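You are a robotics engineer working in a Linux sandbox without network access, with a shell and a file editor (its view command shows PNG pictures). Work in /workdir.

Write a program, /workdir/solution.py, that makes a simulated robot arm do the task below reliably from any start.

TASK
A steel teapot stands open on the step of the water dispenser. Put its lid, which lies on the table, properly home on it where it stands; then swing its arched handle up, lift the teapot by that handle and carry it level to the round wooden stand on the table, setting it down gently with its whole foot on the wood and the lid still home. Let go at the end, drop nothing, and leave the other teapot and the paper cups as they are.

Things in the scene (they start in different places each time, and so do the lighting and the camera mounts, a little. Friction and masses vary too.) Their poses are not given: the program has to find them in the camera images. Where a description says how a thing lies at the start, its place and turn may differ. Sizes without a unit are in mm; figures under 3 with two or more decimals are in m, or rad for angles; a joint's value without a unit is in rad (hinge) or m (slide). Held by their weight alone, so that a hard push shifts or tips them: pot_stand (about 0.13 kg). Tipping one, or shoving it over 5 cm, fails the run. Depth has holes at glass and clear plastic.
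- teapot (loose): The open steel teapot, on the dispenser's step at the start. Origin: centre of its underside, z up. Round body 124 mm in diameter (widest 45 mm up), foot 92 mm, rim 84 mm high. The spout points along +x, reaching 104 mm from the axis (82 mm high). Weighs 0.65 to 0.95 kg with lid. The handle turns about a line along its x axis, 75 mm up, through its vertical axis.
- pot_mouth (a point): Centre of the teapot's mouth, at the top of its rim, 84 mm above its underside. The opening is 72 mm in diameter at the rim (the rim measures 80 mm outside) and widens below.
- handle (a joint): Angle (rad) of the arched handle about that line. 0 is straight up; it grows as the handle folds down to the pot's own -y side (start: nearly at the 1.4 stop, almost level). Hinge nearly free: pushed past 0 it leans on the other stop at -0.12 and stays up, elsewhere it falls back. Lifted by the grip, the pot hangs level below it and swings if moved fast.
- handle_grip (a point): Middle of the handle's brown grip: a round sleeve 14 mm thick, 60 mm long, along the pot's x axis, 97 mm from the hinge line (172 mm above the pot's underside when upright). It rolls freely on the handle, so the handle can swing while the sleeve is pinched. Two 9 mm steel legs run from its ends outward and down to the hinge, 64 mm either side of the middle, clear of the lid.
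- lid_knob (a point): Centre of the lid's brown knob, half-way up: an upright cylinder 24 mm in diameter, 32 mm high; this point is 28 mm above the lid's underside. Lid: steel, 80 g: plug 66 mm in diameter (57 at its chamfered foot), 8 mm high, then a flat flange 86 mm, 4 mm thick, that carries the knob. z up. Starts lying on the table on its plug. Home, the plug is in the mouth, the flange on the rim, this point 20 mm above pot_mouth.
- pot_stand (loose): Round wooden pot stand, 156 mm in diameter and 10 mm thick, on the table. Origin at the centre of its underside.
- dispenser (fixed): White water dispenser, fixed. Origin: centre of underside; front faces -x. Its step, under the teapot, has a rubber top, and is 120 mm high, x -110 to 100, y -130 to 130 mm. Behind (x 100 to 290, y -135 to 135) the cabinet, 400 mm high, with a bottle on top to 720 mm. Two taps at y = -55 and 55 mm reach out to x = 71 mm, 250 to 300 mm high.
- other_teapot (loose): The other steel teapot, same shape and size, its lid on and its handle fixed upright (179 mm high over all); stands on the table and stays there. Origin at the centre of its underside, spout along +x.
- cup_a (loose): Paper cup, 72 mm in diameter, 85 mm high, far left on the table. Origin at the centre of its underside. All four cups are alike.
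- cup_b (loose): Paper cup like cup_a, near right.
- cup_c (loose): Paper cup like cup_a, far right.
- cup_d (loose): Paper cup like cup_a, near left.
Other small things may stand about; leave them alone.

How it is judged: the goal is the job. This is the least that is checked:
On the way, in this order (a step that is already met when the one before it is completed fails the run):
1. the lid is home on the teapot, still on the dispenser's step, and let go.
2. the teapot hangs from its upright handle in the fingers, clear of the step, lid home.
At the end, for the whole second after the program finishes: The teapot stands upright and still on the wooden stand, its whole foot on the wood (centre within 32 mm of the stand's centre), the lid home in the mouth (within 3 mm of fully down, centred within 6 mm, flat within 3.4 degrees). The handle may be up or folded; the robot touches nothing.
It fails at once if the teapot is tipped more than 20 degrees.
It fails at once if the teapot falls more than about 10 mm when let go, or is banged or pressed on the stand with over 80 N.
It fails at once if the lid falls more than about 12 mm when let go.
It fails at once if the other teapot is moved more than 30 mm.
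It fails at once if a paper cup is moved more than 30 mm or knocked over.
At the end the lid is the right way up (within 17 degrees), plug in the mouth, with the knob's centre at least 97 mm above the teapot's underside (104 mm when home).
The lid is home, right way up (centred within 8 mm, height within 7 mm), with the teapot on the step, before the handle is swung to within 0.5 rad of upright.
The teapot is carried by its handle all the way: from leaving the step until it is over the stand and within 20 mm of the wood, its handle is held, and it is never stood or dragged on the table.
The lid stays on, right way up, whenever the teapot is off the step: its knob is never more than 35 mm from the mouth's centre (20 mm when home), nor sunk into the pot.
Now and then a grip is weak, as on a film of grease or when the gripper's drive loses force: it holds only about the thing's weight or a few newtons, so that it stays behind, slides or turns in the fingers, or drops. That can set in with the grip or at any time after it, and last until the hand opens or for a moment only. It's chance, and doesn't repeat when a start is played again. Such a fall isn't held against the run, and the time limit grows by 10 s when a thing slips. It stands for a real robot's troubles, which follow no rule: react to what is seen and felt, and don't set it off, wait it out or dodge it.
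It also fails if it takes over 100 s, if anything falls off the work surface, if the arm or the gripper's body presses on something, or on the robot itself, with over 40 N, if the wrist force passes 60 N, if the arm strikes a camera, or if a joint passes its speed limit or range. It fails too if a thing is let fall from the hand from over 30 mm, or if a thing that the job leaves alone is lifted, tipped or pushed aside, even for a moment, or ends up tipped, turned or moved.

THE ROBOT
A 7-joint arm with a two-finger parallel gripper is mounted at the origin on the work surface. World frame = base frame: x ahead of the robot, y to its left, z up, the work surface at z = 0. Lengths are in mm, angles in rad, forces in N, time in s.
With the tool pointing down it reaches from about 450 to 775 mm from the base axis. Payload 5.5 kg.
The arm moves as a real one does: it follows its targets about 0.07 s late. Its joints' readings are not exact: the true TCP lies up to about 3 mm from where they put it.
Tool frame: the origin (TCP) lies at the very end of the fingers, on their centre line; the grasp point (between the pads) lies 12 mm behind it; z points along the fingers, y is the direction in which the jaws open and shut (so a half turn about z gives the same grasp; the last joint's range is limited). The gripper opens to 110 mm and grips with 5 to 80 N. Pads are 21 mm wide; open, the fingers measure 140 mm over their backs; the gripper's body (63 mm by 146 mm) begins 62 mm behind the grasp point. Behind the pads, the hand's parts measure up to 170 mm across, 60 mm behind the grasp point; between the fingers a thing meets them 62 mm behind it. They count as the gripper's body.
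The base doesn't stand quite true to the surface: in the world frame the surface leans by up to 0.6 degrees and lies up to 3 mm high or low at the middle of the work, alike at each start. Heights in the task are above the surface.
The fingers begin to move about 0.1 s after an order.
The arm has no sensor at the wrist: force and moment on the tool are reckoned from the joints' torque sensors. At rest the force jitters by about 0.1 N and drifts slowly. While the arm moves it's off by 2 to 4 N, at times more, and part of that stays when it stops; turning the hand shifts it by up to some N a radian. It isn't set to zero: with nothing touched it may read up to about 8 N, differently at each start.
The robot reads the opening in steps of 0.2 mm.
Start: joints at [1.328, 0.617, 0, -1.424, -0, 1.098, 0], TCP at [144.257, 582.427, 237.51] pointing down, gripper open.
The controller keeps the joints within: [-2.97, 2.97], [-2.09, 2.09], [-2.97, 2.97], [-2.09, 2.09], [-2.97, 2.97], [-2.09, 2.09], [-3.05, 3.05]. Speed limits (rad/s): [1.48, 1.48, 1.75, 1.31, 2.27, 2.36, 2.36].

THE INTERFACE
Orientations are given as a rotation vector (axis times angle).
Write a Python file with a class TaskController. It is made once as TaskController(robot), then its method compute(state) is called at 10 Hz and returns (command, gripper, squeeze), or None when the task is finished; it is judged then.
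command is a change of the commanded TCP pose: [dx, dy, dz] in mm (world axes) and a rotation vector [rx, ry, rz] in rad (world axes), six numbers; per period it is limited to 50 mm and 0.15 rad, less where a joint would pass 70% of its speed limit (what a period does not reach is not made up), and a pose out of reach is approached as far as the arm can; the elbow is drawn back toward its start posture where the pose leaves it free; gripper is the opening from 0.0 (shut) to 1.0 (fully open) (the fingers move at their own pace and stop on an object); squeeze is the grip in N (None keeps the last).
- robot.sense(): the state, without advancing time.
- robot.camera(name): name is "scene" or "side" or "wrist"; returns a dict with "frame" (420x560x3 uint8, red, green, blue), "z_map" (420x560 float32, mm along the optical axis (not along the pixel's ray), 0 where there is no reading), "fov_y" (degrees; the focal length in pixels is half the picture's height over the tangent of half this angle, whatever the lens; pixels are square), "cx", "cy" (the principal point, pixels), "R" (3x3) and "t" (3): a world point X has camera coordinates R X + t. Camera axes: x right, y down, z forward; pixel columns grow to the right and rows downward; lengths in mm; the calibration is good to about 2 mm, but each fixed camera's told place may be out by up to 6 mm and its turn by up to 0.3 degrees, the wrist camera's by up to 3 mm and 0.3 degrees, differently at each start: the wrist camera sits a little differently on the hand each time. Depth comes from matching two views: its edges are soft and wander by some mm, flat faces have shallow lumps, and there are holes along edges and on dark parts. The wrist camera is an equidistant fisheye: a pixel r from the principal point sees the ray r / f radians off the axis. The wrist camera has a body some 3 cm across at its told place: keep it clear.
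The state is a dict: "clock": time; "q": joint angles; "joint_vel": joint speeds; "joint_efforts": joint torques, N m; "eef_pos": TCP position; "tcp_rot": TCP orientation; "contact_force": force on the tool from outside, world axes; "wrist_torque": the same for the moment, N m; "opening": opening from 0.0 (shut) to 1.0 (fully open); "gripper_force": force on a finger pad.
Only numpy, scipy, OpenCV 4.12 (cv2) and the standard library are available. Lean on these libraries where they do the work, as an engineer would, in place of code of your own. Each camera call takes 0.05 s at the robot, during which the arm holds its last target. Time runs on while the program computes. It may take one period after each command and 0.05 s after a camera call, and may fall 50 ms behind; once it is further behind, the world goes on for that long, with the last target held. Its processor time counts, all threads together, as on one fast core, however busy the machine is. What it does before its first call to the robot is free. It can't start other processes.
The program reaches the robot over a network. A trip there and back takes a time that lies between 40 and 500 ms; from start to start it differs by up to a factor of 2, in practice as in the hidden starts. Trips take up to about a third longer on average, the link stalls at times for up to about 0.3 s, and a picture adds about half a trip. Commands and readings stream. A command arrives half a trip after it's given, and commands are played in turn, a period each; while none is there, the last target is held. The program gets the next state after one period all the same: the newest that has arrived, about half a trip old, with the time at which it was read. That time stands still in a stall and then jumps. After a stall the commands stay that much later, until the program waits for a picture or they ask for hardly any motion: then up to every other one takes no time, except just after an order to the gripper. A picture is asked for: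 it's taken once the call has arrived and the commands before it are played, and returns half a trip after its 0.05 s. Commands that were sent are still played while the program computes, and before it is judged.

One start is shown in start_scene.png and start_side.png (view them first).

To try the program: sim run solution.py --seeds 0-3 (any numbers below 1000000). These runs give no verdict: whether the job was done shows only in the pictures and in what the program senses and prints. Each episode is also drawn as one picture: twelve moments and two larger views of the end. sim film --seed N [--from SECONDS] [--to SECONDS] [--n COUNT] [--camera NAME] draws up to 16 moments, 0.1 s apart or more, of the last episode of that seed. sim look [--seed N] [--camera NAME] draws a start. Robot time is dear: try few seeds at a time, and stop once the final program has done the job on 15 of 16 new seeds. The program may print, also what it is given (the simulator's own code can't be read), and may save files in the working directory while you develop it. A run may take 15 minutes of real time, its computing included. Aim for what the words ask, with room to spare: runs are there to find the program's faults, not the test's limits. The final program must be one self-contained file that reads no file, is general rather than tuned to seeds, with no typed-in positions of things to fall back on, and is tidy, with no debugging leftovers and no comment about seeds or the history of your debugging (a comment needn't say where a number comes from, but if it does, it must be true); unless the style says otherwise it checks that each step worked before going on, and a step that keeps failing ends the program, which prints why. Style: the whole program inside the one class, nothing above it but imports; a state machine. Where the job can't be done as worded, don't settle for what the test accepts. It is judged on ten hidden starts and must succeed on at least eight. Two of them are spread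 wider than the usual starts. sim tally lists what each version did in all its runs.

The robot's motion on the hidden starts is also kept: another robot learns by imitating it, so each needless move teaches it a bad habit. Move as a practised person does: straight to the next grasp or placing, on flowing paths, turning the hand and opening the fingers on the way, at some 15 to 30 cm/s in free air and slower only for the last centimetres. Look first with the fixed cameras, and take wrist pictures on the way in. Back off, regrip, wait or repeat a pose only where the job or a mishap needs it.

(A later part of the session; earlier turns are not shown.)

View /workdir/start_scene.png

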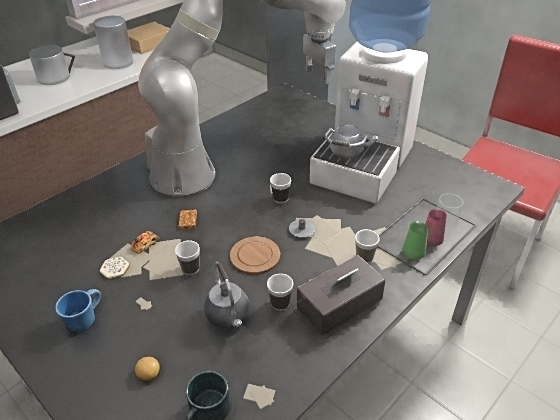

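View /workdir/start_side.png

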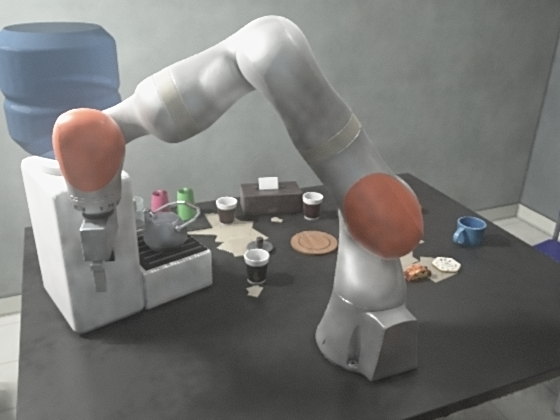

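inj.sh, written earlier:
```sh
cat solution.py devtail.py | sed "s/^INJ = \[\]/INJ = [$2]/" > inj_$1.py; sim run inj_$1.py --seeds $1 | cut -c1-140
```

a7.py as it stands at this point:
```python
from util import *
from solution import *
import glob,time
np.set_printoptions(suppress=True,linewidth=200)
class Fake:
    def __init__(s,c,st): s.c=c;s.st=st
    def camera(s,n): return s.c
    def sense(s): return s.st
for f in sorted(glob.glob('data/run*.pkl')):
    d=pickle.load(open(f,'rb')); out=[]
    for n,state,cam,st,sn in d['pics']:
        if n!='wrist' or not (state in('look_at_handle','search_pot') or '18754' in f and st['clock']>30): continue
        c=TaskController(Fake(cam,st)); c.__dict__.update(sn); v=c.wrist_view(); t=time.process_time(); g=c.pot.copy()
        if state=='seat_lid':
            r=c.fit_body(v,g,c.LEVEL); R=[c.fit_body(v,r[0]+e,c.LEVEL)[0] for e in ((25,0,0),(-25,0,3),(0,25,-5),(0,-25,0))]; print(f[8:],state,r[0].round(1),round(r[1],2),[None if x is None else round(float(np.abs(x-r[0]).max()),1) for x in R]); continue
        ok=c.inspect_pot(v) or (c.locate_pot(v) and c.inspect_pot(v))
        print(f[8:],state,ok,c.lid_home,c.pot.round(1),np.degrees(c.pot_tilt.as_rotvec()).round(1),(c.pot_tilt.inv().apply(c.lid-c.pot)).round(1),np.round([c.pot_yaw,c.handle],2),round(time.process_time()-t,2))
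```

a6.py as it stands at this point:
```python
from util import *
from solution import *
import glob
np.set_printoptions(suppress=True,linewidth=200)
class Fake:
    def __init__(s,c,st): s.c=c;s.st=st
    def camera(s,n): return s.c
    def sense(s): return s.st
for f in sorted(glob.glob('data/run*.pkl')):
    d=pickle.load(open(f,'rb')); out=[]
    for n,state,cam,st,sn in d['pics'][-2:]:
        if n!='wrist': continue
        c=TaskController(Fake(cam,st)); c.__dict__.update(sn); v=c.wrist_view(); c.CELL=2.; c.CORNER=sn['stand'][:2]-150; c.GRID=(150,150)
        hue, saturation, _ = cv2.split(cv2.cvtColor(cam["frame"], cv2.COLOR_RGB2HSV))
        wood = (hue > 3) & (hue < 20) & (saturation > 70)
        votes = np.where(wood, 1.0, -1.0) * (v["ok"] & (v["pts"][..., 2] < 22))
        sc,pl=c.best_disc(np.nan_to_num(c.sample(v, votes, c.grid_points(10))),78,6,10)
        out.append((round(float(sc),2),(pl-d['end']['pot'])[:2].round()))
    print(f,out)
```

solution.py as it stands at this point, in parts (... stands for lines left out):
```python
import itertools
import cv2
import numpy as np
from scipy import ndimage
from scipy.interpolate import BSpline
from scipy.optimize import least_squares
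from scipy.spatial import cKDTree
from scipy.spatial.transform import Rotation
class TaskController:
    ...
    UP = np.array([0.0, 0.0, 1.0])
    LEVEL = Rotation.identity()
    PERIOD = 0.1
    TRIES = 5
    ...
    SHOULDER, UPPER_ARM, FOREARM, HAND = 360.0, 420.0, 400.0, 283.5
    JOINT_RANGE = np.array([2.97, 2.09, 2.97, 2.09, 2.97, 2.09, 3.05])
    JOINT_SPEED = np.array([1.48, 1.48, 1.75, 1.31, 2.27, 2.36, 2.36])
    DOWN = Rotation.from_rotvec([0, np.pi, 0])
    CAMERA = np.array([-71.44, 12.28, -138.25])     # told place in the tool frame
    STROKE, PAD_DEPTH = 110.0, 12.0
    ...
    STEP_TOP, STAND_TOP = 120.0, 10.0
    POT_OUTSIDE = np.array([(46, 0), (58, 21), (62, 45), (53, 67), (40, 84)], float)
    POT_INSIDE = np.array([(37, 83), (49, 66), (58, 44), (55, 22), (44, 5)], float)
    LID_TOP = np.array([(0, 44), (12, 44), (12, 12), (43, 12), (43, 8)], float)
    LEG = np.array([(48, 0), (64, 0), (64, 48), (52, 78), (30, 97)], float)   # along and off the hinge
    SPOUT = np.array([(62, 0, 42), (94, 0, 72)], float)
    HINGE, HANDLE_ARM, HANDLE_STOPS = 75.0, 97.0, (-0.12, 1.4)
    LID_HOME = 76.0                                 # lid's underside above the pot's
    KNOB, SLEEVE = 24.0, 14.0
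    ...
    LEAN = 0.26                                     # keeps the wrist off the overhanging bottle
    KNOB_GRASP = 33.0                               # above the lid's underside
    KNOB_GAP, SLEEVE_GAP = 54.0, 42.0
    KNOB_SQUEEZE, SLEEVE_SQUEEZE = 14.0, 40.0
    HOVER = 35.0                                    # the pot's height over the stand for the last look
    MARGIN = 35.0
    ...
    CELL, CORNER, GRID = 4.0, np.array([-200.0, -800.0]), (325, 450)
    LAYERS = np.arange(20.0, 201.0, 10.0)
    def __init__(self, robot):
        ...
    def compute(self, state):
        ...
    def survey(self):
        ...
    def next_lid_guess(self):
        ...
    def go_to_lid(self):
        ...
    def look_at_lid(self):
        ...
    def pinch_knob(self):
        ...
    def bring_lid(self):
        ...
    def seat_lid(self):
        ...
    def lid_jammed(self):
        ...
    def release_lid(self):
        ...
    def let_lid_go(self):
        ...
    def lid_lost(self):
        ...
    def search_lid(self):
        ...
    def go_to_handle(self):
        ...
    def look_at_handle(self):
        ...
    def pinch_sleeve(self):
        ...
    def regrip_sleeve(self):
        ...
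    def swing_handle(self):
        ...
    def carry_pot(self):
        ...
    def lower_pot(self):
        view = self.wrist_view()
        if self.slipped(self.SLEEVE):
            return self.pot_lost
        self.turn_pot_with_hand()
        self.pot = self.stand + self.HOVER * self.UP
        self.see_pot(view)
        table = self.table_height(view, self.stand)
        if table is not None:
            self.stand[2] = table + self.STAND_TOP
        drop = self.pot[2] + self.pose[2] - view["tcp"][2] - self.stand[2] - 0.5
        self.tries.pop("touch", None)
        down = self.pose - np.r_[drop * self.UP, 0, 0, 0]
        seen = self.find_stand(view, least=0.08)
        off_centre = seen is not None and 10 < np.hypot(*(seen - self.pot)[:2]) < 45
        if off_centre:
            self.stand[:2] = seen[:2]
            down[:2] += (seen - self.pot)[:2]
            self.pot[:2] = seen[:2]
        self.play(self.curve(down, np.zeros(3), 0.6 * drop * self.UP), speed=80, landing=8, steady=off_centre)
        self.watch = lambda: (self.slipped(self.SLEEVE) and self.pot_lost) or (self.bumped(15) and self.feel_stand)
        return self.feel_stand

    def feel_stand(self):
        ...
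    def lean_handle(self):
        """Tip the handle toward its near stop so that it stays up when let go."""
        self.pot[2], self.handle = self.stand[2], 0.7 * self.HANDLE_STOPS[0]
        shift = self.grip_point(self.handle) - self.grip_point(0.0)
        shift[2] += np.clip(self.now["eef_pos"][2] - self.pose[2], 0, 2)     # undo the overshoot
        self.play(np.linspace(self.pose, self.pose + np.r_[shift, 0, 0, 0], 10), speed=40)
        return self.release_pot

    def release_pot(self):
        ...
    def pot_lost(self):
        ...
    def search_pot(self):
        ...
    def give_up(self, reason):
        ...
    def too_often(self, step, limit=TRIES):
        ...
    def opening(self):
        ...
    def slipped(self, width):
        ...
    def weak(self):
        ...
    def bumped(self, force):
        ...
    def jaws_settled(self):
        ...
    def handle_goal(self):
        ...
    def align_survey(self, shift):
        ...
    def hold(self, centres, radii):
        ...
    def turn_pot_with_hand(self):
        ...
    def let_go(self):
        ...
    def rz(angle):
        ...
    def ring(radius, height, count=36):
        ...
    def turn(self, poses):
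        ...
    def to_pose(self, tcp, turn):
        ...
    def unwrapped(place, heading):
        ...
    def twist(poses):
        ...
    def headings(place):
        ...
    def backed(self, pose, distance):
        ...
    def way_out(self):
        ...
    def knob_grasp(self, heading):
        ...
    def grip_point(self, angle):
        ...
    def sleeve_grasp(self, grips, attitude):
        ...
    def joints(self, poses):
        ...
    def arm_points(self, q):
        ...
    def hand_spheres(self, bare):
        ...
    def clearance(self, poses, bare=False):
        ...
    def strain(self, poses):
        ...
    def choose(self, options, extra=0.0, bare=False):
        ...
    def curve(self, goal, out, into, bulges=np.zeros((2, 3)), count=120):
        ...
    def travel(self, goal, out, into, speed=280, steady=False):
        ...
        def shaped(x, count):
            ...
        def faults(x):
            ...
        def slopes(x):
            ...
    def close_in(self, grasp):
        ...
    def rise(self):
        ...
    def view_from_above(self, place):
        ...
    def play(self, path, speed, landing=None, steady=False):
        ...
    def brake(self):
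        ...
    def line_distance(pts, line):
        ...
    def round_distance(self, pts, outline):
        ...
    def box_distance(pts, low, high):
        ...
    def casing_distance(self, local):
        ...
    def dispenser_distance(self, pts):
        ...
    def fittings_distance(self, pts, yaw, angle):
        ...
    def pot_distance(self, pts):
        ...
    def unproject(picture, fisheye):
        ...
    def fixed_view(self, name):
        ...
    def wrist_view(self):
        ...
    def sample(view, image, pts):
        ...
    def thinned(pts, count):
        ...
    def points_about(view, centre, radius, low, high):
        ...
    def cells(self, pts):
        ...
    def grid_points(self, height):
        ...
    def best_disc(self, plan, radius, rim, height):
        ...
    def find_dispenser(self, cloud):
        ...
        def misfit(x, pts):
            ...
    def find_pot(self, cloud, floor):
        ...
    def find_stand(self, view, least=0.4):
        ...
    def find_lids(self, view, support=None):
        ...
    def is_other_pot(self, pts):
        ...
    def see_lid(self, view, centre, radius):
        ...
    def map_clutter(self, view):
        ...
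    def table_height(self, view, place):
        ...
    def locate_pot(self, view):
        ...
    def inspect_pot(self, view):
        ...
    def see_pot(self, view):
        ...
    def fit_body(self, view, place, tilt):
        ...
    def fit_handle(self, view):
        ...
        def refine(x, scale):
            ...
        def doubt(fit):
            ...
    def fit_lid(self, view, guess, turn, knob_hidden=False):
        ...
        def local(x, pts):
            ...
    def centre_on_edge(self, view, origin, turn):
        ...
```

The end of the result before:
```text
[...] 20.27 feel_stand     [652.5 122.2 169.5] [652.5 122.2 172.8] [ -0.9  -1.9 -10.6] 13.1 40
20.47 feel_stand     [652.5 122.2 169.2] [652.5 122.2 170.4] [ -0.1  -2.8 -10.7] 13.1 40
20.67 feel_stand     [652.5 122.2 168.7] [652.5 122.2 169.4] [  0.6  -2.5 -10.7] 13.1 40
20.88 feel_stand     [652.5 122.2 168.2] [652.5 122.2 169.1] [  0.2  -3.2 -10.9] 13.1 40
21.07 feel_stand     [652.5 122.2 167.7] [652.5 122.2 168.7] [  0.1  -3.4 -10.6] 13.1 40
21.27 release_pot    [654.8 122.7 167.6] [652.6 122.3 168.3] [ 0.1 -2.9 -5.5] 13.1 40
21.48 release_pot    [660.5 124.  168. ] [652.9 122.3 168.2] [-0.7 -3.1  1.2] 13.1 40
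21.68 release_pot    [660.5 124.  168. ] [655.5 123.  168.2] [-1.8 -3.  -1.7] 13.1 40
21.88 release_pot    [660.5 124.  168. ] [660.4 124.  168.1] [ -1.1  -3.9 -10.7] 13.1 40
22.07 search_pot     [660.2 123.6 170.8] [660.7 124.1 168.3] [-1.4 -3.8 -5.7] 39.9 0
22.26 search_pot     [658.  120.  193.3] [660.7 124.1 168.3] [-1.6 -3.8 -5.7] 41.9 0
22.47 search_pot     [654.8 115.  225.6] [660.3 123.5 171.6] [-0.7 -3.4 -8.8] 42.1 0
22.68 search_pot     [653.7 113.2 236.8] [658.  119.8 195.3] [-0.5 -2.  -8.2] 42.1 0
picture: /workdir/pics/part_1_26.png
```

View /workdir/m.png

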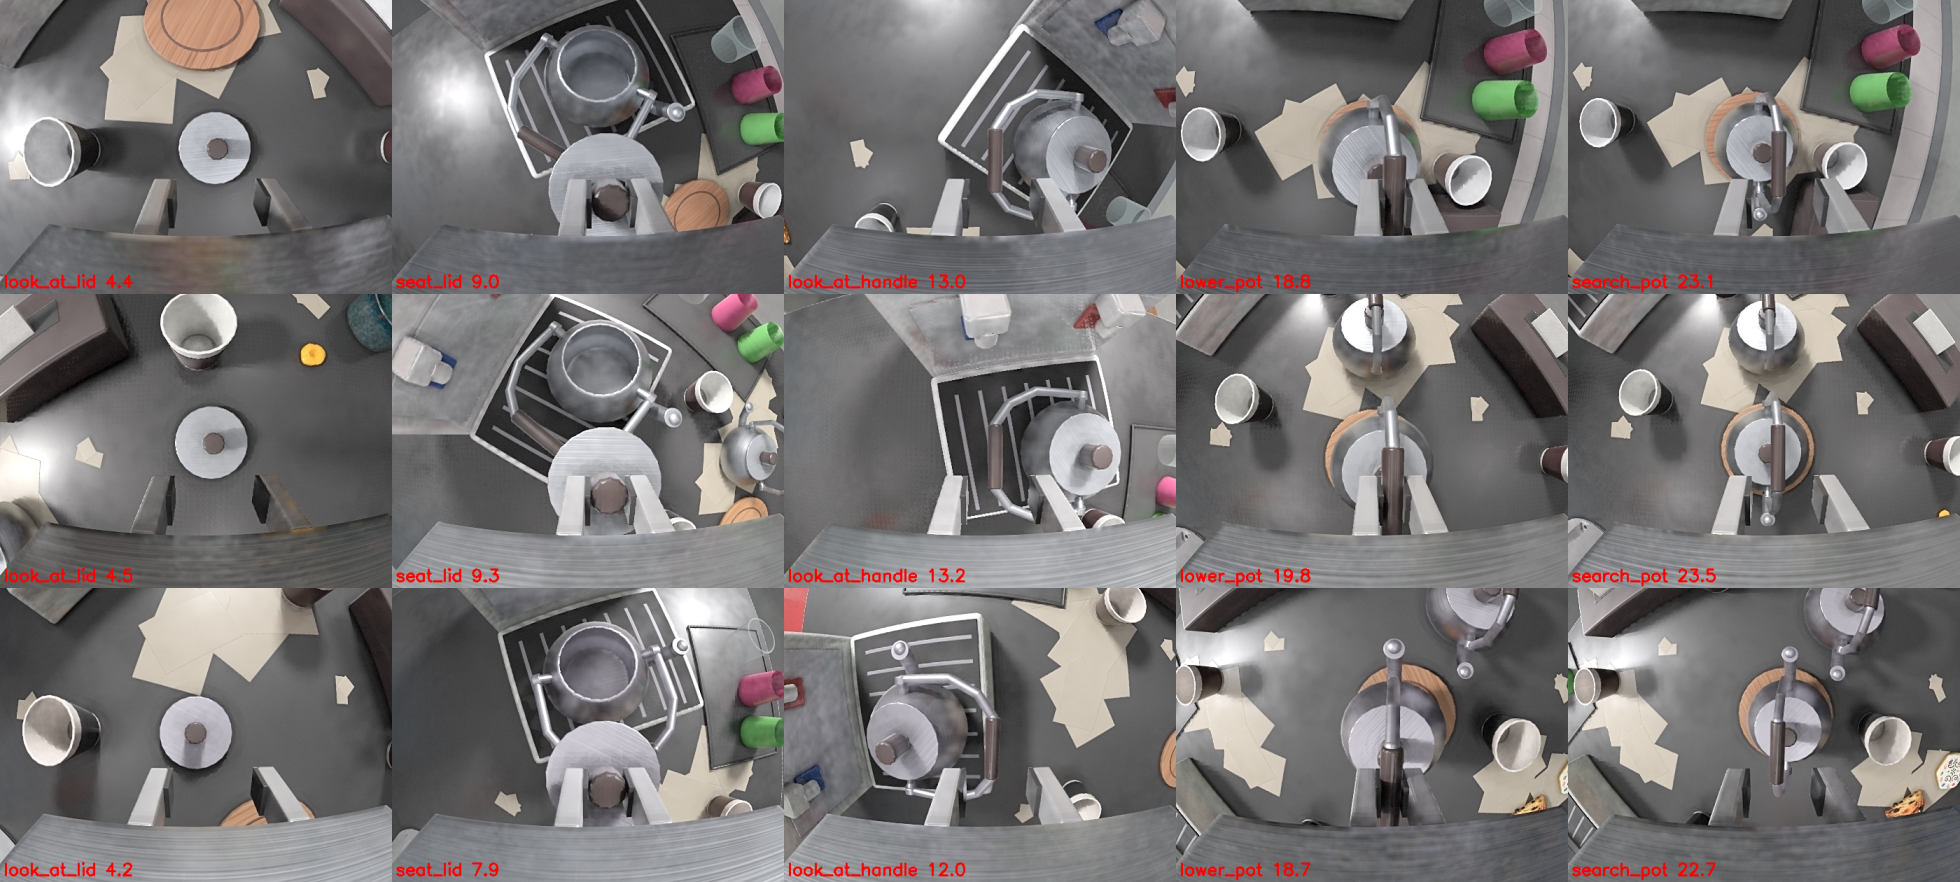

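```bash
cd /workdir; sed -i "s#data/run\*.pkl#data/run19[256]*.pkl#; s/c.grid_points(10)/c.grid_points(5)/; s/    for n,state,cam,st,sn in d\['pics'\]\[-2:\]:/    out.append(('prior',(d['pics'][-2][4]['stand']-d['end']['pot'])[:2].round()))\n&/" a6.py; python3 a6.py; cat > a11.py <<'E'
exec(open('a7.py').read().split('for f in')[0])
d=pickle.load(open('data/run19626_0.pkl','rb')); n,state,cam,st,sn=d['pics'][0]
c=TaskController(Fake(cam,st)); c.compute(st); sh=d['pics'][2][4]; c.scene_shift=sh['stand']-c.stand; c.__dict__.update(sh)
P=np.array([l[2] for l in d['log'] if l[0]=='seat_lid']); print(np.c_[P[:,:3],c.clearance(P)].round()); print(c.other_pot,c.pot)
E
python3 a11.py
```

```text
data/run19231_26.pkl [('prior', array([-1.,  0.])), (0.11, array([1., 6.])), (0.18, array([3., 6.]))]
data/run19232_67.pkl [('prior', array([-0., -0.])), (0.13, array([ 4., -2.])), (0.14, array([ 4., -2.]))]
data/run19232_70.pkl [('prior', array([-2., -1.])), (0.14, array([ 0., -3.])), (0.17, array([ 0., -3.]))]
data/run19577_16.pkl [('prior', array([1., 1.])), (0.18, array([ 7., -1.])), (0.2, array([ 7., -1.]))]
data/run19577_18.pkl [('prior', array([-12.,   4.])), (0.05, array([-0.,  2.])), (0.17, array([-2.,  1.]))]
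data/run19577_79.pkl [('prior', array([ 1., -2.])), (0.02, array([1., 4.])), (0.06, array([1., 4.]))]
data/run19577_98.pkl [('prior', array([-0., -0.])), (0.02, array([-0., -4.])), (0.1, array([ 2., -6.]))]
data/run19624_3.pkl [('prior', array([ 5., 15.])), (0.21, array([3., 3.])), (0.16, array([3., 5.]))]
data/run19624_8.pkl [('prior', array([ 0., -0.])), (0.02, array([  0., -10.])), (0.14, array([ 8., -6.]))]
data/run19626_0.pkl [('prior', array([ 7., -8.])), (0.08, array([-3., -2.])), (0.12, array([ 1., -3.]))]
data/run19628_27.pkl [('prior', array([  6., -12.])), (0.06, array([-4.,  2.])), (0.08, array([-5., -0.]))]
[[ 671. -206.   26.    8.]
 [ 671. -206.   33.    8.]
 [ 670. -204.   48.   12.]
 [ 664. -196.   64.   23.]
 [ 654. -180.   80.   47.]
 [ 641. -160.   95.   69.]
 [ 628. -140.  109.   93.]
 [ 615. -119.  122.  109.]
 [ 602.  -98.  134.   98.]
 [ 589.  -76.  146.   91.]
 [ 576.  -54.  157.   81.]
 [ 563.  -32.  168.   63.]
 [ 551.  -10.  179.   48.]
 [ 539.   13.  189.   40.]
 [ 527.   36.  199.   37.]
 [ 515.   60.  208.   35.]
 [ 504.   83.  217.   39.]
 [ 492.  107.  225.   49.]
 [ 481.  132.  233.   60.]
 [ 471.  156.  240.   73.]
 [ 460.  181.  247.   91.]
 [ 450.  206.  254.  110.]
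 [ 440.  231.  260.   72.]
 [ 430.  256.  266.   56.]
 [ 421.  282.  272.   43.]
 [ 412.  307.  276.   37.]
 [ 407.  330.  279.   37.]
 [ 405.  347.  278.   37.]
 [ 410.  358.  273.   31.]
 [ 414.  362.  269.   27.]
 [ 417.  365.  266.   24.]]
[610.80348696 129.67593464   0.        ] [496.33922016 433.92334159 120.        ]
```

```bash
cd /workdir; python3 - <<'E'
s=open('solution.py').read()
def rep(a,b):
    global s
    assert s.count(a)==1,a
    s=s.replace(a,b)
rep("least=0.08","least=0.05")
rep('''self.pose[2], 0, 2)     # undo the overshoot''','''self.pose[2], 0, 2) - 0.3    # undo most of the overshoot''')
open('solution.py','w').write(s)
E
cat solution.py devtail.py > t1.py; cat >> t1.py <<'E'
Dev=TaskController
class TaskController(Dev):
    def find_lids(s,v,support=None): return super().find_lids(v,support) if v['fisheye'] else []
    def weak(s):
        if s.state.__name__=='carry_pot' and not hasattr(s,'faked'): s.faked=1; return True
        return super().weak()
E
(sim run t1.py --seeds 28 | cut -c1-140 > o1 & sh inj.sh 29 "('carry_pot',5,24,2)" > o2 & wait); grep -vE "^ +(lid|pot|handle) " o1; head -2 o2; sed -n '/INJECT/,$p' o2; sed -n '420,$p' solution.py
```

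```text
seed 28: ran (33.37 s, 1.04 s of it while the program computed)
  peaks (forces smoothed over 0.04 s; joint_speed as a share of its limit): {'wrist_N': 10.57, 'joint_speed': 0.53}
  printed:
    0.0 ->search_lid cpu=0.62 F=[-2.4  1.1  3.7] w=110.0 g=0 n=43 clr=3 to [ 534. -349.  252.] [-0.58 -0.   -0.26]
    9.1 ->look_at_lid cpu=0.34 F=[-3.9  1.2  4.8] w=110.0 g=0 n=20 clr=54 to [449. -59. 120.] [ 1.32 -0.   -0.26]
    11.7 ->pinch_knob cpu=0.09 F=[-2.4  0.3  3.3] w=53.9 g=0 n=9 clr=4 to [453. -30.  19.] [ 1.32  0.   -0.26]
    13.4 ->seat_lid cpu=0.13 F=[-2.  -0.3  7.1] w=23.5 g=14 n=21 clr=-4 to [473. 314. 266.] [ 1.96  0.   -0.26]
    15.6 ->release_lid cpu=0.12 F=[-0.6  0.4  5.9] w=23.5 g=14 n=14 clr=-7 to [434. 410. 216.] [ 1.96 -0.   -0.26]
    17.9 ->look_at_handle cpu=0.17 F=[-1.9  0.7  6.9] w=39.2 g=0 n=13 clr=3 to [340. 379. 266.] [ 1.61 -0.   -0.39]
    19.3 ->pinch_sleeve cpu=0.20 F=[-2.4  1.6  4.3] w=42.1 g=0 n=8 clr=9 to [341. 408. 197.] [ 1.61 -0.   -0.39]
    21.1 ->carry_pot cpu=0.00 F=[-0.7 -3.   5.4] w=13.1 g=40 n=11 clr=-11 to [437. 412. 278.] [ 1.61  0.   -0.39]
    22.2 ->regrip_sleeve cpu=0.00 F=[-4.3 -0.9 -2.5] w=13.1 g=40 
    the grip was weak
    22.6 ->pinch_sleeve cpu=0.00 F=[-4.5  1.   4. ] w=31.2 g=0 
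    23.1 ->lower_pot cpu=0.09 F=[-3.8  0.7  4.3] w=13.1 g=40 n=52 clr=1 to [ 593. -383.  205.] [ 0.22  0.   -0.39]
    28.4 ->feel_stand cpu=0.22 F=[-3.3  2.4 -4.8] w=13.1 g=40 n=9 clr=94 to [ 593. -383.  169.] [ 0.22  0.   -0.39]
    30.2 ->release_pot cpu=0.00 F=[-4.6  0.3  2.2] w=13.1 g=40 
    30.9 ->search_pot cpu=0.00 F=[-5.2  3.   4.3] w=33.3 g=0 n=6 clr=6 to [ 569. -396.  233.] [ 0.22  0.   -0.39]
    done: the teapot stands on the stand with its lid home
    31.6 ->None cpu=0.17 F=[-3.3  0.6  2.7] w=42.1 g=0 
    id 19738_40 slant 0.9 shift [0. 0. 0.]
seed 28 drawn, picture: /workdir/pics/film_43_28.png
1 run
seed 29: ran (24.11 s, 0.95 s of it while the program computed)
  peaks (forces smoothed over 0.04 s; joint_speed as a share of its limit): {'wrist_N': 11.99, 'joint_speed': 0.54}
    INJECT 13.95 [393. 295. 246.   3.   0.  -0.]
    14.8 ->lower_pot cpu=0.11 F=[-5.   2.3 -5.1] w=13.1 g=40 n=36 clr=3 to [ 460. -161.  204.] [ 1.66  0.   -0.13]
       pot (array([ 460.1, -162.2,   46.1]), array([-0.3,  0.3,  1.1]))
       lid (array([-0.3, -0. , -0.1]), array([0.1, 0.1]))
    18.5 ->feel_stand cpu=0.17 F=[-2.6  3.  -7.7] w=13.1 g=40 n=15 clr=32 to [ 472. -162.  170.] [ 1.66  0.   -0.13]
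    20.9 ->release_pot cpu=0.00 F=[-2.7  3.3 -2.4] w=13.1 g=40 
    21.5 ->search_pot cpu=0.00 F=[-2.9  2.9 -1.2] w=34.6 g=0 n=6 clr=10 to [ 481. -171.  238.] [ 1.66  0.   -0.13]
       pot (array([ 471.8, -165.1,   11.7]), array([-0.2, -1.1,  0.2]))
       lid (array([-0.4,  1.1, -0.4]), array([-0.1, -0.1]))
       handle True 275.4 -0.081
    done: the teapot stands on the stand with its lid home
    22.3 ->None cpu=0.25 F=[-0.6  3.6 -2. ] w=42.1 g=0 
    id 19737_33 slant -0.6 shift [-12.   1.   0.]
seed 29 drawn, picture: /workdir/pics/film_44_29.png
1 run
        self.tries[step] = self.tries.get(step, 0) + 1
        return self.tries[step] > limit

    def opening(self):
        return self.now["opening"] * self.STROKE

    def slipped(self, width):
        return self.opening() < width - 5

    def weak(self):
        return self.now["gripper_force"] < 0.5 * self.squeeze

    def bumped(self, force):
        return np.linalg.norm(self.now["contact_force"] - self.rest_force) > force

    def jaws_settled(self):
        """Whether the fingers have done as ordered; if not, hold still for a period."""
        if self.gap:
            done = self.opening() > self.gap - 10
        else:
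            done = not self.weak() or self.opening() < 3
        if self.waited and (done or self.waited > 12):
            self.waited = 0
            return True
        self.waited += 1
        self.queue.append(self.pose)
        return False

    def handle_goal(self):
        return 0.0 if self.lid_home else self.HANDLE_STOPS[1] - 0.2

    def align_survey(self, shift):
        """Move what the fixed camera found by its error, as the wrist camera shows it."""
        self.scene_shift = np.clip(shift, -30, 30) * (1, 1, 0)
        for place in (self.dispenser, self.pot, self.other_pot, self.stand):
            if place is not None:
                place += self.scene_shift

    def hold(self, centres, radii):
        local = self.turn(self.pose).inv().apply(centres - self.pose[:3])
        self.load = np.c_[local, np.broadcast_to(radii, len(local))]

    def turn_pot_with_hand(self):
        self.pot_yaw += self.pose[3] - self.grasp[3]
        self.grasp = self.pose

    def let_go(self):
        self.load, self.holds_pot = np.zeros((0, 4)), False

    # ------------------------------------------------------------------- poses

    @staticmethod
    def rz(angle):
        return Rotation.from_euler("z", angle)

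    @staticmethod
    def ring(radius, height, count=36):
        a = np.arange(count) * 2 * np.pi / count
        return np.c_[radius * np.cos(a), radius * np.sin(a), np.full(count, height)]

    def turn(self, poses):
        return Rotation.from_euler("ZXY", poses[..., 3:]) * self.DOWN

    def to_pose(self, tcp, turn):
        heading, roll, pitch = (turn * self.DOWN.inv()).as_euler("ZXY")
        return np.r_[tcp, self.unwrapped(tcp, heading), roll, pitch]

    @staticmethod
    def unwrapped(place, heading):
        """The heading's value within the last joint's turn, for a hand at that place."""
        bearing = np.arctan2(place[1], place[0])
        return bearing + (heading - bearing + np.pi) % (2 * np.pi) - np.pi

    @staticmethod
    def twist(poses):
        """Roughly the last joint's angle."""
        return np.arctan2(poses[..., 1], poses[..., 0]) - poses[..., 3]

    @staticmethod
    def headings(place):
        return np.arctan2(place[1], place[0]) + np.linspace(-2.8, 2.8, 29)

    def backed(self, pose, distance):
        return pose - np.r_[self.turn(pose).apply([0, 0, distance]), 0, 0, 0]

    def way_out(self):
        """How to leave: back along the fingers from over the pot, else in and away from what is near."""
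        if np.hypot(*(self.pose[:3] - self.pot)[:2]) < 150 or self.pose[2] < 120:
            return self.backed(self.pose, 50)[:3] - self.pose[:3]
        room = self.clearance(self.pose + np.c_[np.vstack([np.zeros(3), 20 * np.eye(3)]), np.zeros((4, 3))])
        inward = -self.pose[:3] * (1, 1, 0) / np.hypot(*self.pose[:2])
        return room[1:] - room[0] + 50 * inward if room[0] < 1.3 * self.MARGIN else np.zeros(3)

    def knob_grasp(self, heading):
        turn = self.turn(np.r_[0, 0, 0, heading, 0, -self.LEAN])
        if self.lid_tilt.magnitude() > 0.04:
            turn = self.lid_tilt * turn
        knob = self.lid + self.lid_tilt.apply(self.KNOB_GRASP * self.UP)
        return self.to_pose(knob + turn.apply([0, 0, self.PAD_DEPTH]), turn)

    def grip_point(self, angle):
        local = [0, -self.HANDLE_ARM * np.sin(angle), self.HINGE + self.HANDLE_ARM * np.cos(angle)]
        return self.pot + (self.pot_tilt * self.rz(self.pot_yaw)).apply(local)

    def sleeve_grasp(self, grips, attitude):
        """The hand's poses, in one attitude, that hold the sleeve at each of these points."""
        return self.backed(np.r_[0, 0, 0, attitude], -self.PAD_DEPTH - 2) + np.pad(grips, ((0, 0), (0, 3)))

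    def joints(self, poses):
        """Inverse kinematics with the elbow straight above the line to the wrist."""
        turn = self.turn(poses)
        wrist = poses[:, :3] - turn.apply([0, 0, self.HAND]) - self.SHOULDER * self.UP
        a, b = self.UPPER_ARM, self.FOREARM
        bend = np.arccos(np.clip((np.sum(wrist ** 2, axis=1) - a * a - b * b) / (2 * a * b), -1, 1))
        base = np.arctan2(wrist[:, 1], wrist[:, 0])
        lift = (np.arctan2(np.hypot(wrist[:, 0], wrist[:, 1]), wrist[:, 2])
                - np.arctan2(b * np.sin(bend), a + b * np.cos(bend)))
        hand = (Rotation.from_euler("ZY", np.c_[base, lift + bend]).inv() * turn).as_euler("ZYZ")
        hand[:, 2] += 2 * np.pi * np.round((self.twist(poses) - hand[:, 2]) / (2 * np.pi))
        return np.c_[base, lift, np.zeros(len(poses)), -bend, hand]

    def arm_points(self, q):
        """Base, shoulder, elbow, wrist and TCP."""
        upper = Rotation.from_euler("ZYZ", q[:3])
        fore = upper * Rotation.from_euler("YZ", [-q[3], q[4]])
        hand = fore * Rotation.from_euler("y", q[5])
        return np.cumsum([np.zeros(3), self.SHOULDER * self.UP, upper.apply(self.UPPER_ARM * self.UP),
                          fore.apply(self.FOREARM * self.UP), hand.apply(self.HAND * self.UP)], axis=0)

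    # ---------------------------------------------------------------- planning

    def hand_spheres(self, bare):
        """(x, y, z, radius) in the tool frame; `bare` leaves out the fingers and what they hold."""
        finger = max(self.gap, self.KNOB) / 2 + 7
        spheres = [(x, y, z, 8) for x in (-25, 25) for y in np.linspace(-77, 77, 7) for z in (-80, -140)]
        spheres += [(*self.CAMERA, 25), (0, 0, -190, 55), (0, 0, -240, 70), (0, 0, -self.HAND, 85)]
        if bare:
            return np.array(spheres)
        spheres += [(0, y, z, 12) for y in (-finger, finger) for z in (-10, -30, -55)]
        return np.vstack([spheres, self.load])

    def clearance(self, poses, bare=False):
        """For each pose, the least distance from the hand and its load to anything else."""
        spheres = self.hand_spheres(bare)
        pts = np.einsum("nij,kj->nki", self.turn(poses).as_matrix(), spheres[:, :3]) + poses[:, None, :3]
        pts = pts.reshape(-1, 3)
        room = self.dispenser_distance(pts)
        low = pts[:, 2] < self.LAYERS[-1] + 60
        beside = self.clutter[self.cells(pts[low] - self.scene_shift)]
        above = pts[low, 2:] - self.LAYERS - 5
        gaps = np.where(beside > 0, np.hypot(beside, np.maximum(above, 0)), above)
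        room[low] = np.minimum(room[low], gaps.min(axis=1))
        if not self.holds_pot:
            near = np.linalg.norm(pts - self.pot - 90 * self.UP, axis=1) < 200
            room[near] = np.minimum(room[near], self.pot_distance(pts[near] - self.pot))
        return (room.reshape(len(poses), -1) - spheres[:, 3]).min(axis=1)

    def strain(self, poses):
        """How far each pose goes into the margins of the joints' ranges."""
        q = np.abs(self.joints(poses))
        over = np.maximum(q - self.JOINT_RANGE + (0.1, 0.1, 0.1, 0.06, 0.1, 0.1, 0.2), 0).sum(axis=1)
        return over + np.maximum(0.45 - q[:, 3], 0) + np.maximum(0.3 - q[:, 5], 0)

    def choose(self, options, extra=0.0, bare=False):
        """Of several runs of key poses, the one that is clear, in reach and soonest begun."""
        flat = options.reshape(-1, 6)
        lack = np.maximum(self.MARGIN - self.clearance(flat, bare), 0).reshape(len(options), -1)
        strain = self.strain(flat).reshape(len(options), -1).max(axis=1)
        twist = self.twist(options[:, 0]) - self.twist(self.pose)
        effort = np.linalg.norm(options[:, 0, :3] - self.pose[:3], axis=1) / 250 + np.abs(twist) + 0.1 * twist ** 2
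        return options[np.argmin(effort + extra + 0.012 * (lack ** 2).sum(axis=1) + 100 * strain)]

    def curve(self, goal, out, into, bulges=np.zeros((2, 3)), count=120):
        """A smooth path that leaves along `out` and arrives from `into`."""
        start = self.pose
        out, into = np.r_[out, 0, 0, 0], np.r_[into, 0, 0, 0]
        middle = np.linspace(start + out, goal + into, 4)[1:3]
        middle[:, :3] += bulges
        controls = [start, start + 0.4 * out, start + out, *middle, goal + into, goal + 0.4 * into, goal]
        knots = np.r_[0, 0, 0, 0, 0.12, 0.36, 0.64, 0.88, 1, 1, 1, 1]
        return BSpline(knots, np.array(controls), 3)(np.linspace(0, 1, count))

    def travel(self, goal, out, into, speed=280, steady=False):
        """Queue a curve to the goal, bent no more than it takes to keep clear and in reach."""
        side = np.cross(self.UP, goal[:3] - self.pose[:3])
        side /= max(np.linalg.norm(side), 1.0)
        ends = np.array([self.pose, goal])
        room, end_strain = self.clearance(ends), self.strain(ends).max()

        def shaped(x, count):
            bulges = np.outer(x[2:4], self.UP) + np.outer(x[4:], side)
            return self.curve(goal, out + x[0] * self.UP, into + x[1] * self.UP, bulges, count)

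        def faults(x):
            path = shaped(x, 36)
            gone, left = np.linalg.norm(path[:, None, :3] - ends[:, :3], axis=2).T
            need = np.minimum(self.MARGIN, np.minimum(room[0] + 0.25 * gone, room[1] + 0.25 * left))
            return np.r_[np.maximum(need - self.clearance(path), 0),
                         200 * np.maximum(self.strain(path) - end_strain, 0),
                         0.06 * x[:2], 0.04 * x[2:], 0.03 * (x[2] - x[3]), 0.03 * (x[4] - x[5])]

        def slopes(x):
            here = faults(x)
            return np.array([faults(x + step) - here for step in 8 * np.eye(6)]).T / 8

        fits = []
        for start in ((5, 5, 20, 20, 0, 0), (50, 90, 130, 130, 0, 0)):
            fits.append(least_squares(faults, start, slopes, bounds=((0, 0, 0, 0, -300, -300), 300),
                                      x_scale=60, max_nfev=10, ftol=0.02))
            if fits[-1].fun[:-8].max() < 8:
                break
        self.play(shaped(min(fits, key=lambda fit: fit.cost).x, 120), speed, steady=steady)

    def close_in(self, grasp):
        """Line up early, then come down along the fingers."""
        into = self.backed(grasp, 40)[:3] - grasp[:3]
        self.play(self.curve(grasp, np.zeros(3), into), speed=200, landing=35)

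    def rise(self):
        """Back away from the table as far as the wrist camera needs to see round the hand."""
        self.play(np.linspace(self.pose, self.backed(self.pose, np.clip(200 - self.pose[2], 40, 130)), 20), 200)

    def view_from_above(self, place):
        options = np.array([[self.backed(np.r_[place, h, 0, -self.LEAN], 250)] for h in self.headings(place)])
        self.travel(self.choose(options)[0], np.zeros(3), np.zeros(3))

    def play(self, path, speed, landing=None, steady=False):
        """Time a path within the limits of speed and acceleration, and queue it.

        `landing` is the speed for the last millimetres; `steady` averages the
        motion over one swing of the hanging pot, so that it is not set swinging.
        """
        accel = 600.0
        step = np.linalg.norm(np.diff(path[:, :3], axis=0), axis=1)
        turning = np.linalg.norm(np.diff(path[:, 3:], axis=0), axis=1) / 1.2
        joint = (np.abs(np.diff(self.joints(path), axis=0)) / (0.55 * self.JOINT_SPEED)).max(axis=1)
        ds = np.maximum(np.maximum(step, speed * np.maximum(turning, joint)), 1e-6)
        s = np.linspace(0, ds.sum(), 100)
        path = np.array([np.interp(s, np.r_[0, np.cumsum(ds)], column) for column in path.T]).T
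        bend = np.linalg.norm(np.gradient(np.gradient(path[:, :3], s, axis=0), s, axis=0), axis=1)
< truncated lines 281-433 >
... + rim) / self.CELL)
        r = self.CELL * np.hypot(*np.mgrid[-n:n + 1, -n:n + 1])
        kernel = np.where(r <= radius, 1, np.where(r <= radius + rim, -0.5, 0)) / np.sum(r <= radius)
        score = cv2.filter2D(plan.astype(np.float32), -1, kernel.astype(np.float32))
        best = np.unravel_index(score.argmax(), score.shape)
        return score[best], np.r_[self.CORNER + self.CELL * np.array(best), height]

    # ---------------------------------------------------------- finding things

    def find_dispenser(self, cloud):
        """Its (x, y, yaw), from the casing's two boxes."""
        def misfit(x, pts):
            return self.casing_distance(self.rz(-x[2]).apply(pts - np.r_[x[:2], 0]))

        top = cloud[(cloud[:, 2] > 310) & (cloud[:, 2] < 410)]
        if len(top) < 100:
            return None
        plan = np.zeros(self.GRID)
        plan[self.cells(top)] = 1
        middle = self.best_disc(plan, 160, 0, 0)[1]
        top = top[np.hypot(*(top - middle)[:, :2].T) < 220]
        middle = np.percentile(top[:, :2], [3, 97], axis=0).mean(axis=0)
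        near = (np.hypot(*(cloud[:, :2] - middle).T) < 360) & (cloud[:, 2] > 30) & (cloud[:, 2] < 410)
        pts = self.thinned(cloud[near], 500)
        starts = [np.r_[middle - 195 * np.array([np.cos(a), np.sin(a)]), a] for a in np.arange(-12, 12) * np.pi / 12]
        costs = np.array([np.minimum(np.abs(misfit(x, pts)), 40).sum() for x in starts])
        fits = [least_squares(misfit, starts[6 * k + i], args=(pts,), loss="cauchy", f_scale=5,
                              x_scale=(1, 1, 0.005), max_nfev=20)
                for k, i in enumerate(costs.reshape(4, 6).argmin(axis=1))]
        best = min(fits, key=lambda fit: fit.cost)
        return best.x if np.mean(np.abs(best.fun) < 8) > 0.55 else None

    def find_pot(self, cloud, floor):
        """Rough place of a teapot standing at that height, other than the one to leave alone."""
        pts = cloud[(cloud[:, 2] > floor + 30) & (cloud[:, 2] < floor + 80)]
        pts = pts[(self.dispenser_distance(pts) > 20) & (np.hypot(pts[:, 0], pts[:, 1]) < 900)]
        pts = pts[~self.is_other_pot(pts)]
        if floor:
            pts = pts[np.hypot(*(pts[:, :2] - self.dispenser[:2]).T) < 220]
        plan = np.zeros(self.GRID, np.float32)
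        np.add.at(plan, self.cells(pts), 1)
        r = self.CELL * np.hypot(*np.mgrid[-22:23, -22:23])
        belly = np.exp(-((r - 58) / 6) ** 2) - 0.7 * np.exp(-((r - 78) / 8) ** 2)
        votes = cv2.filter2D(plan, -1, belly.astype(np.float32))
        best, best_score = None, 80
        for _ in range(2 if floor else 5):
            i, j = np.unravel_index(votes.argmax(), self.GRID)
            cv2.circle(votes, (int(j), int(i)), 15, 0, -1)
            place = np.r_[self.CORNER + self.CELL * np.array([i, j]), floor]
            near = pts[np.hypot(*(pts - place)[:, :2].T) < 85]
            if len(near) < best_score:
                continue
            some = self.thinned(near, 200)
            fit = least_squares(lambda x: self.round_distance(some - np.r_[x, floor], self.POT_OUTSIDE),
                                place[:2], loss="cauchy", f_scale=4, max_nfev=10)
            place = np.r_[fit.x, floor]
            score = np.where(self.round_distance(near - place, self.POT_OUTSIDE) < 6, 1, -0.5).sum()
            if score > best_score:
                best, best_score = place, score
        return best

    def find_stand(self, view, least=0.4):
        """The flat, wood-coloured disc, if at least that share of it shows."""
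        hue, saturation, _ = cv2.split(cv2.cvtColor(view["picture"]["frame"], cv2.COLOR_RGB2HSV))
        wood = (hue > 3) & (hue < 20) & (saturation > 70)
        votes = np.where(wood, 1.0, -1.0) * (view["ok"] & (view["pts"][..., 2] < 22))
        plan = np.nan_to_num(self.sample(view, votes, self.grid_points(self.STAND_TOP / 2)))
        score, place = self.best_disc(plan, 78, 12, self.STAND_TOP)
        return place if score > least else None

    def find_lids(self, view, support=None):
        """(misfit, place) of likely lids, best first: a peak on a raised grey disc.

        `support` is the height of what it lies on, if that is known.
        """
        pts, ok = view["pts"], view["ok"]
        blur = 3 if view["fisheye"] else 1
        weight = cv2.GaussianBlur(ok.astype(np.float32), (0, 0), blur)
        height = cv2.GaussianBlur(np.where(ok, pts[..., 2], 0).astype(np.float32), (0, 0), blur)
        height /= np.maximum(weight, 1e-3)
        peaks = ok & (height == cv2.dilate(height, np.ones((6 * blur - 1,) * 2)))
        low, high = (22, 270) if support is None else (support + 22, support + 65)
        peaks &= (height > low) & (height < high) & (np.hypot(pts[..., 0], pts[..., 1]) < 860)
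        height[weight < 0.4] = np.nan
        saturation = cv2.cvtColor(view["picture"]["frame"], cv2.COLOR_RGB2HSV)[..., 1].astype(np.float32)
        found = []
        for peak, ray in zip(height[peaks], pts[peaks] - view["eye"]):
            floor = peak - 42 if support is None else support
            place = view["eye"] + ray * (floor + 38 - view["eye"][2]) / ray[2] - 38 * self.UP
            flange = place + self.ring(30, 12)
            top = self.sample(view, height, flange) - floor
            seen = np.abs(top - 12) < 18
            if seen.mean() < 0.35 or (floor > 40 and self.is_other_pot(place)):
                continue
            free = np.mean(self.sample(view, height, place + self.ring(62, 0)) - floor < 8)
            misfit = (abs(peak - floor - 40) / 10 + abs(np.median(top[seen]) - 12) / 5
                      + np.median(self.sample(view, saturation, flange)[seen]) / 50 + 3 - 2 * seen.mean() - free)
            if misfit < 3 and free > 0.3:
                found.append((misfit, place))
        return sorted(found, key=lambda guess: guess[0])

    def is_other_pot(self, pts):
        if self.other_pot is None:
            return np.zeros(pts.shape[:-1], bool)
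        return np.linalg.norm((pts - self.other_pot)[..., :2], axis=-1) < 85

    def see_lid(self, view, centre, radius):
        """Fit the lid to a wrist picture, within that distance of a place; keep it if it fits."""
        guesses = [(place, self.LEVEL) for _, place in self.find_lids(view)
                   if np.hypot(*(place - centre)[:2]) < radius]
        for guess in guesses[:4] + [(self.lid, self.lid_tilt)] * (self.lid is not None):
            found = self.fit_lid(view, *guess)
            if found:
                self.lid, self.lid_tilt = found
                return True
        return False

    def map_clutter(self, view):
        """For each level above the table, a plan of the distance to whatever reaches it."""
        depth = view["picture"]["z_map"]
        solid = cv2.morphologyEx(depth, cv2.MORPH_GRADIENT, np.ones((2, 2))) < 30
        pts = view["pts"][view["ok"] & solid & (view["pts"][..., 2] > 24) & (view["pts"][..., 2] < 200)]
        pts = pts[(self.dispenser_distance(pts) > 25) & (np.hypot(*(pts - self.pot)[:, :2].T) > 125)]
        for _, lid in self.lid_guesses[:1]:
            pts = pts[(np.hypot(*(pts - lid)[:, :2].T) > 50) | (pts[:, 2] > 55)]
        pts = pts[cKDTree(pts).query(pts, 5)[0][:, -1] < 11]      # stray readings at edges
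        height = np.zeros(self.GRID, np.float32)
        np.maximum.at(height, self.cells(pts), pts[:, 2])
        if self.other_pot is not None:      # its thin handle hardly shows in depth
            r = np.linalg.norm(self.grid_points(0) - self.other_pot, axis=2)
            height = np.maximum(height, np.interp(r, (35, 56, 69, 70), (179, 157, 125, 0)))
        self.clutter = np.dstack([cv2.distanceTransform((height < level - 5).astype(np.uint8), cv2.DIST_L2, 5)
                                  for level in self.LAYERS]).clip(0, 1000) * self.CELL

    def table_height(self, view, place):
        pts = self.points_about(view, place * (1, 1, 0), 190, -12, 12)
        pts = pts[np.hypot(*(pts - place)[:, :2].T) > 90]
        if len(pts) < 500:
            return None
        pts = self.thinned(pts, 800) - place * (1, 1, 0)
        fit = least_squares(lambda x: pts[:, :2] @ x[:2] + x[2] - pts[:, 2], (0, 0, np.median(pts[:, 2])),
                            loss="cauchy", f_scale=1, x_scale=(0.01, 0.01, 1))
        return fit.x[2]

    def locate_pot(self, view):
        """Look for the pot on the step and on the table; keep its rough place."""
        for floor in (self.STEP_TOP, 0.0):
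            place = self.find_pot(view["pts"][view["ok"]][::3 if view["fisheye"] else 1], floor)
            if place is not None:
                self.pot = place
                return True
        return False

    def inspect_pot(self, view):
        return self.see_pot(view) and self.fit_handle(view)

    def see_pot(self, view):
        """Fit the pot near its last known place to a wrist picture, and see whether the lid is home."""
        place = self.fit_body(view, self.pot, self.LEVEL)
        if place is None:
            return False
        self.pot, self.pot_tilt, self.lid_home = place, self.LEVEL, False
        found = self.fit_lid(view, place + self.LID_HOME * self.UP, self.LEVEL, knob_hidden=True)
        if found is None:
            return True
        self.lid, self.lid_tilt = found
        below = self.lid - self.lid_tilt.apply(self.LID_HOME * self.UP)
        if self.lid_tilt.magnitude() > 0.04:        # either the lid is askew or the whole pot leans
            place = self.fit_body(view, below, self.lid_tilt)
            if place is not None and np.linalg.norm(place - below) < 4.5:
                self.pot, self.pot_tilt = place, self.lid_tilt
        off = self.pot_tilt.inv().apply(self.lid - self.pot) - self.LID_HOME * self.UP
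        self.lid_home = (np.hypot(*off[:2]) < 6 and -6 < off[2] < 3
                         and (self.lid_tilt * self.pot_tilt.inv()).magnitude() < 0.05)
        if self.lid_home:                           # the flat lid tells the height best
            self.pot = np.r_[self.pot[:2], below[2]]
        return True

    def fit_body(self, view, place, tilt):
        """The pot's place, from its round body in a wrist picture, or None."""
        nearby = self.thinned(self.points_about(dict(view, ok=view["ok"] & view["solid"]), place, 100, 10, 110), 6000)
        coarse = np.vstack([self.POT_OUTSIDE, (0, self.LID_HOME + 12)])
        fine = np.vstack([self.POT_OUTSIDE, self.POT_INSIDE])
        for radius, top, scale, outline in ((85, 95, 5, coarse), (66, 82, 1.2, fine)):
            pts = (nearby - place) @ tilt.as_matrix()
            pts = pts[(np.hypot(pts[:, 0], pts[:, 1]) < radius) & (pts[:, 2] > 25) & (pts[:, 2] < top)]
            if len(pts) < 200:
                return None
            pts = self.thinned(pts, 600)
            fit = least_squares(lambda x: self.round_distance(pts - x, outline), np.zeros(3),
                                loss="cauchy", f_scale=scale, x_scale=10, max_nfev=25)
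            place = place + tilt.apply(fit.x)
        return place if np.mean(fit.fun < 2) > 0.5 else None

    def fit_handle(self, view):
        """Fit the pot's yaw and the handle's angle; keep them if they fit."""
        pts = self.points_about(view, self.pot, 115, 55, 105 if len(self.load) else 185)
        pts = (pts[self.dispenser_distance(pts) > 12] - self.pot) @ self.pot_tilt.as_matrix()
        pts = pts[(np.hypot(pts[:, 0], pts[:, 1]) > 62) | (pts[:, 2] > 128)]
        if len(pts) < 150:
            return False
        few, pts = self.thinned(pts, 100), self.thinned(pts, 500)
        starts = itertools.product(np.arange(36) * np.pi / 18, self.HANDLE_STOPS)
        start = min(starts, key=lambda x: np.minimum(np.abs(self.fittings_distance(few, *x)), 12).sum())

        def refine(x, scale):
            return least_squares(lambda x: self.fittings_distance(pts, *x), x,
                                 loss="cauchy", f_scale=scale, x_scale=0.01, max_nfev=20)

        def doubt(fit):
            turned_round = self.pot_yaw is not None and np.cos(fit.x[0] - self.pot_yaw) < 0
            return fit.cost * (1.3 if turned_round else 1)

        yaw, angle = refine(start, 5).x
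        # Near upright, only the spout or an earlier look tells which way round the pot stands.
        ways = [(yaw, angle), (yaw + np.pi, -angle)] if abs(angle) < 0.25 else [(yaw, angle)]
        fit = min((refine(way, 2) for way in ways), key=doubt)
        if np.mean(np.abs(fit.fun) < 3) < 0.45:
            return False
        self.pot_yaw, self.handle = fit.x[0], np.clip(fit.x[1], *self.HANDLE_STOPS)
        return True

    def fit_lid(self, view, guess, turn, knob_hidden=False):
        """The lid's (origin, tilt) from a wrist picture, or None."""
        def local(x, pts):
            return Rotation.from_rotvec([x[3], x[4], 0]).inv().apply(pts - x[:3])

        x = np.r_[guess, turn.as_rotvec()[:2]]
        nearby = self.points_about(view, guess, 80, -30, 70)
        for radius, low, scale in ((55, 4, 4), (50, 7, 2), (47, 8, 1)):
            p = local(x, nearby) if len(nearby) else nearby
            pts = nearby[(np.hypot(p[:, 0], p[:, 1]) < radius) & (p[:, 2] > low) & (p[:, 2] < 55)]
            if len(pts) < 300:
                return None
            pts = self.thinned(pts, 700)
            fit = least_squares(lambda x: self.round_distance(local(x, pts), self.LID_TOP), x,
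                                loss="cauchy", f_scale=scale, x_scale=(1, 1, 1, 0.03, 0.03), max_nfev=20)
            x = fit.x
        p = local(x, pts)[fit.fun < 2]
        on_knob, on_flange = np.sum(p[:, 2] > 20), np.sum((p[:, 2] < 14) & (np.hypot(p[:, 0], p[:, 1]) < 36))
        if len(p) < 0.6 * len(pts) or on_flange < 100 or (on_knob < 15 and not knob_hidden):
            return None
        turn = Rotation.from_rotvec([x[3], x[4], 0])
        return self.centre_on_edge(view, x[:3], turn), turn

    def centre_on_edge(self, view, origin, turn):
        """Centre the lid on its flange's edge, which is sharper in colour than in depth."""
        spokes = self.ring(1, 0, 90)
        radii = np.arange(38, 48.1, 0.25)
        grid = origin + (spokes[:, None] * radii[:, None] + 12 * self.UP) @ turn.as_matrix().T
        height = np.where(view["ok"], (view["pts"] - origin) @ turn.apply(self.UP) - 12, np.nan)
        clear = (np.abs(self.sample(view, height, grid[:, 0])) < 2) & (self.sample(view, height, grid[:, -1]) < -3)
        if clear.sum() < 20:
            return origin
        grey = cv2.cvtColor(view["picture"]["frame"], cv2.COLOR_RGB2GRAY).astype(np.float32)
        slope = ndimage.gaussian_filter1d(self.sample(view, grey, grid[clear]), 2, axis=1, order=1)
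        edge = spokes[clear, :2] * radii[np.abs(slope).argmax(axis=1), None]
        fit = least_squares(lambda c: np.linalg.norm(edge - c, axis=1) - 43, (0, 0), loss="cauchy", f_scale=0.5)
        return origin + turn.apply(np.r_[fit.x, 0]) if np.mean(np.abs(fit.fun) < 1) > 0.5 else origin
```

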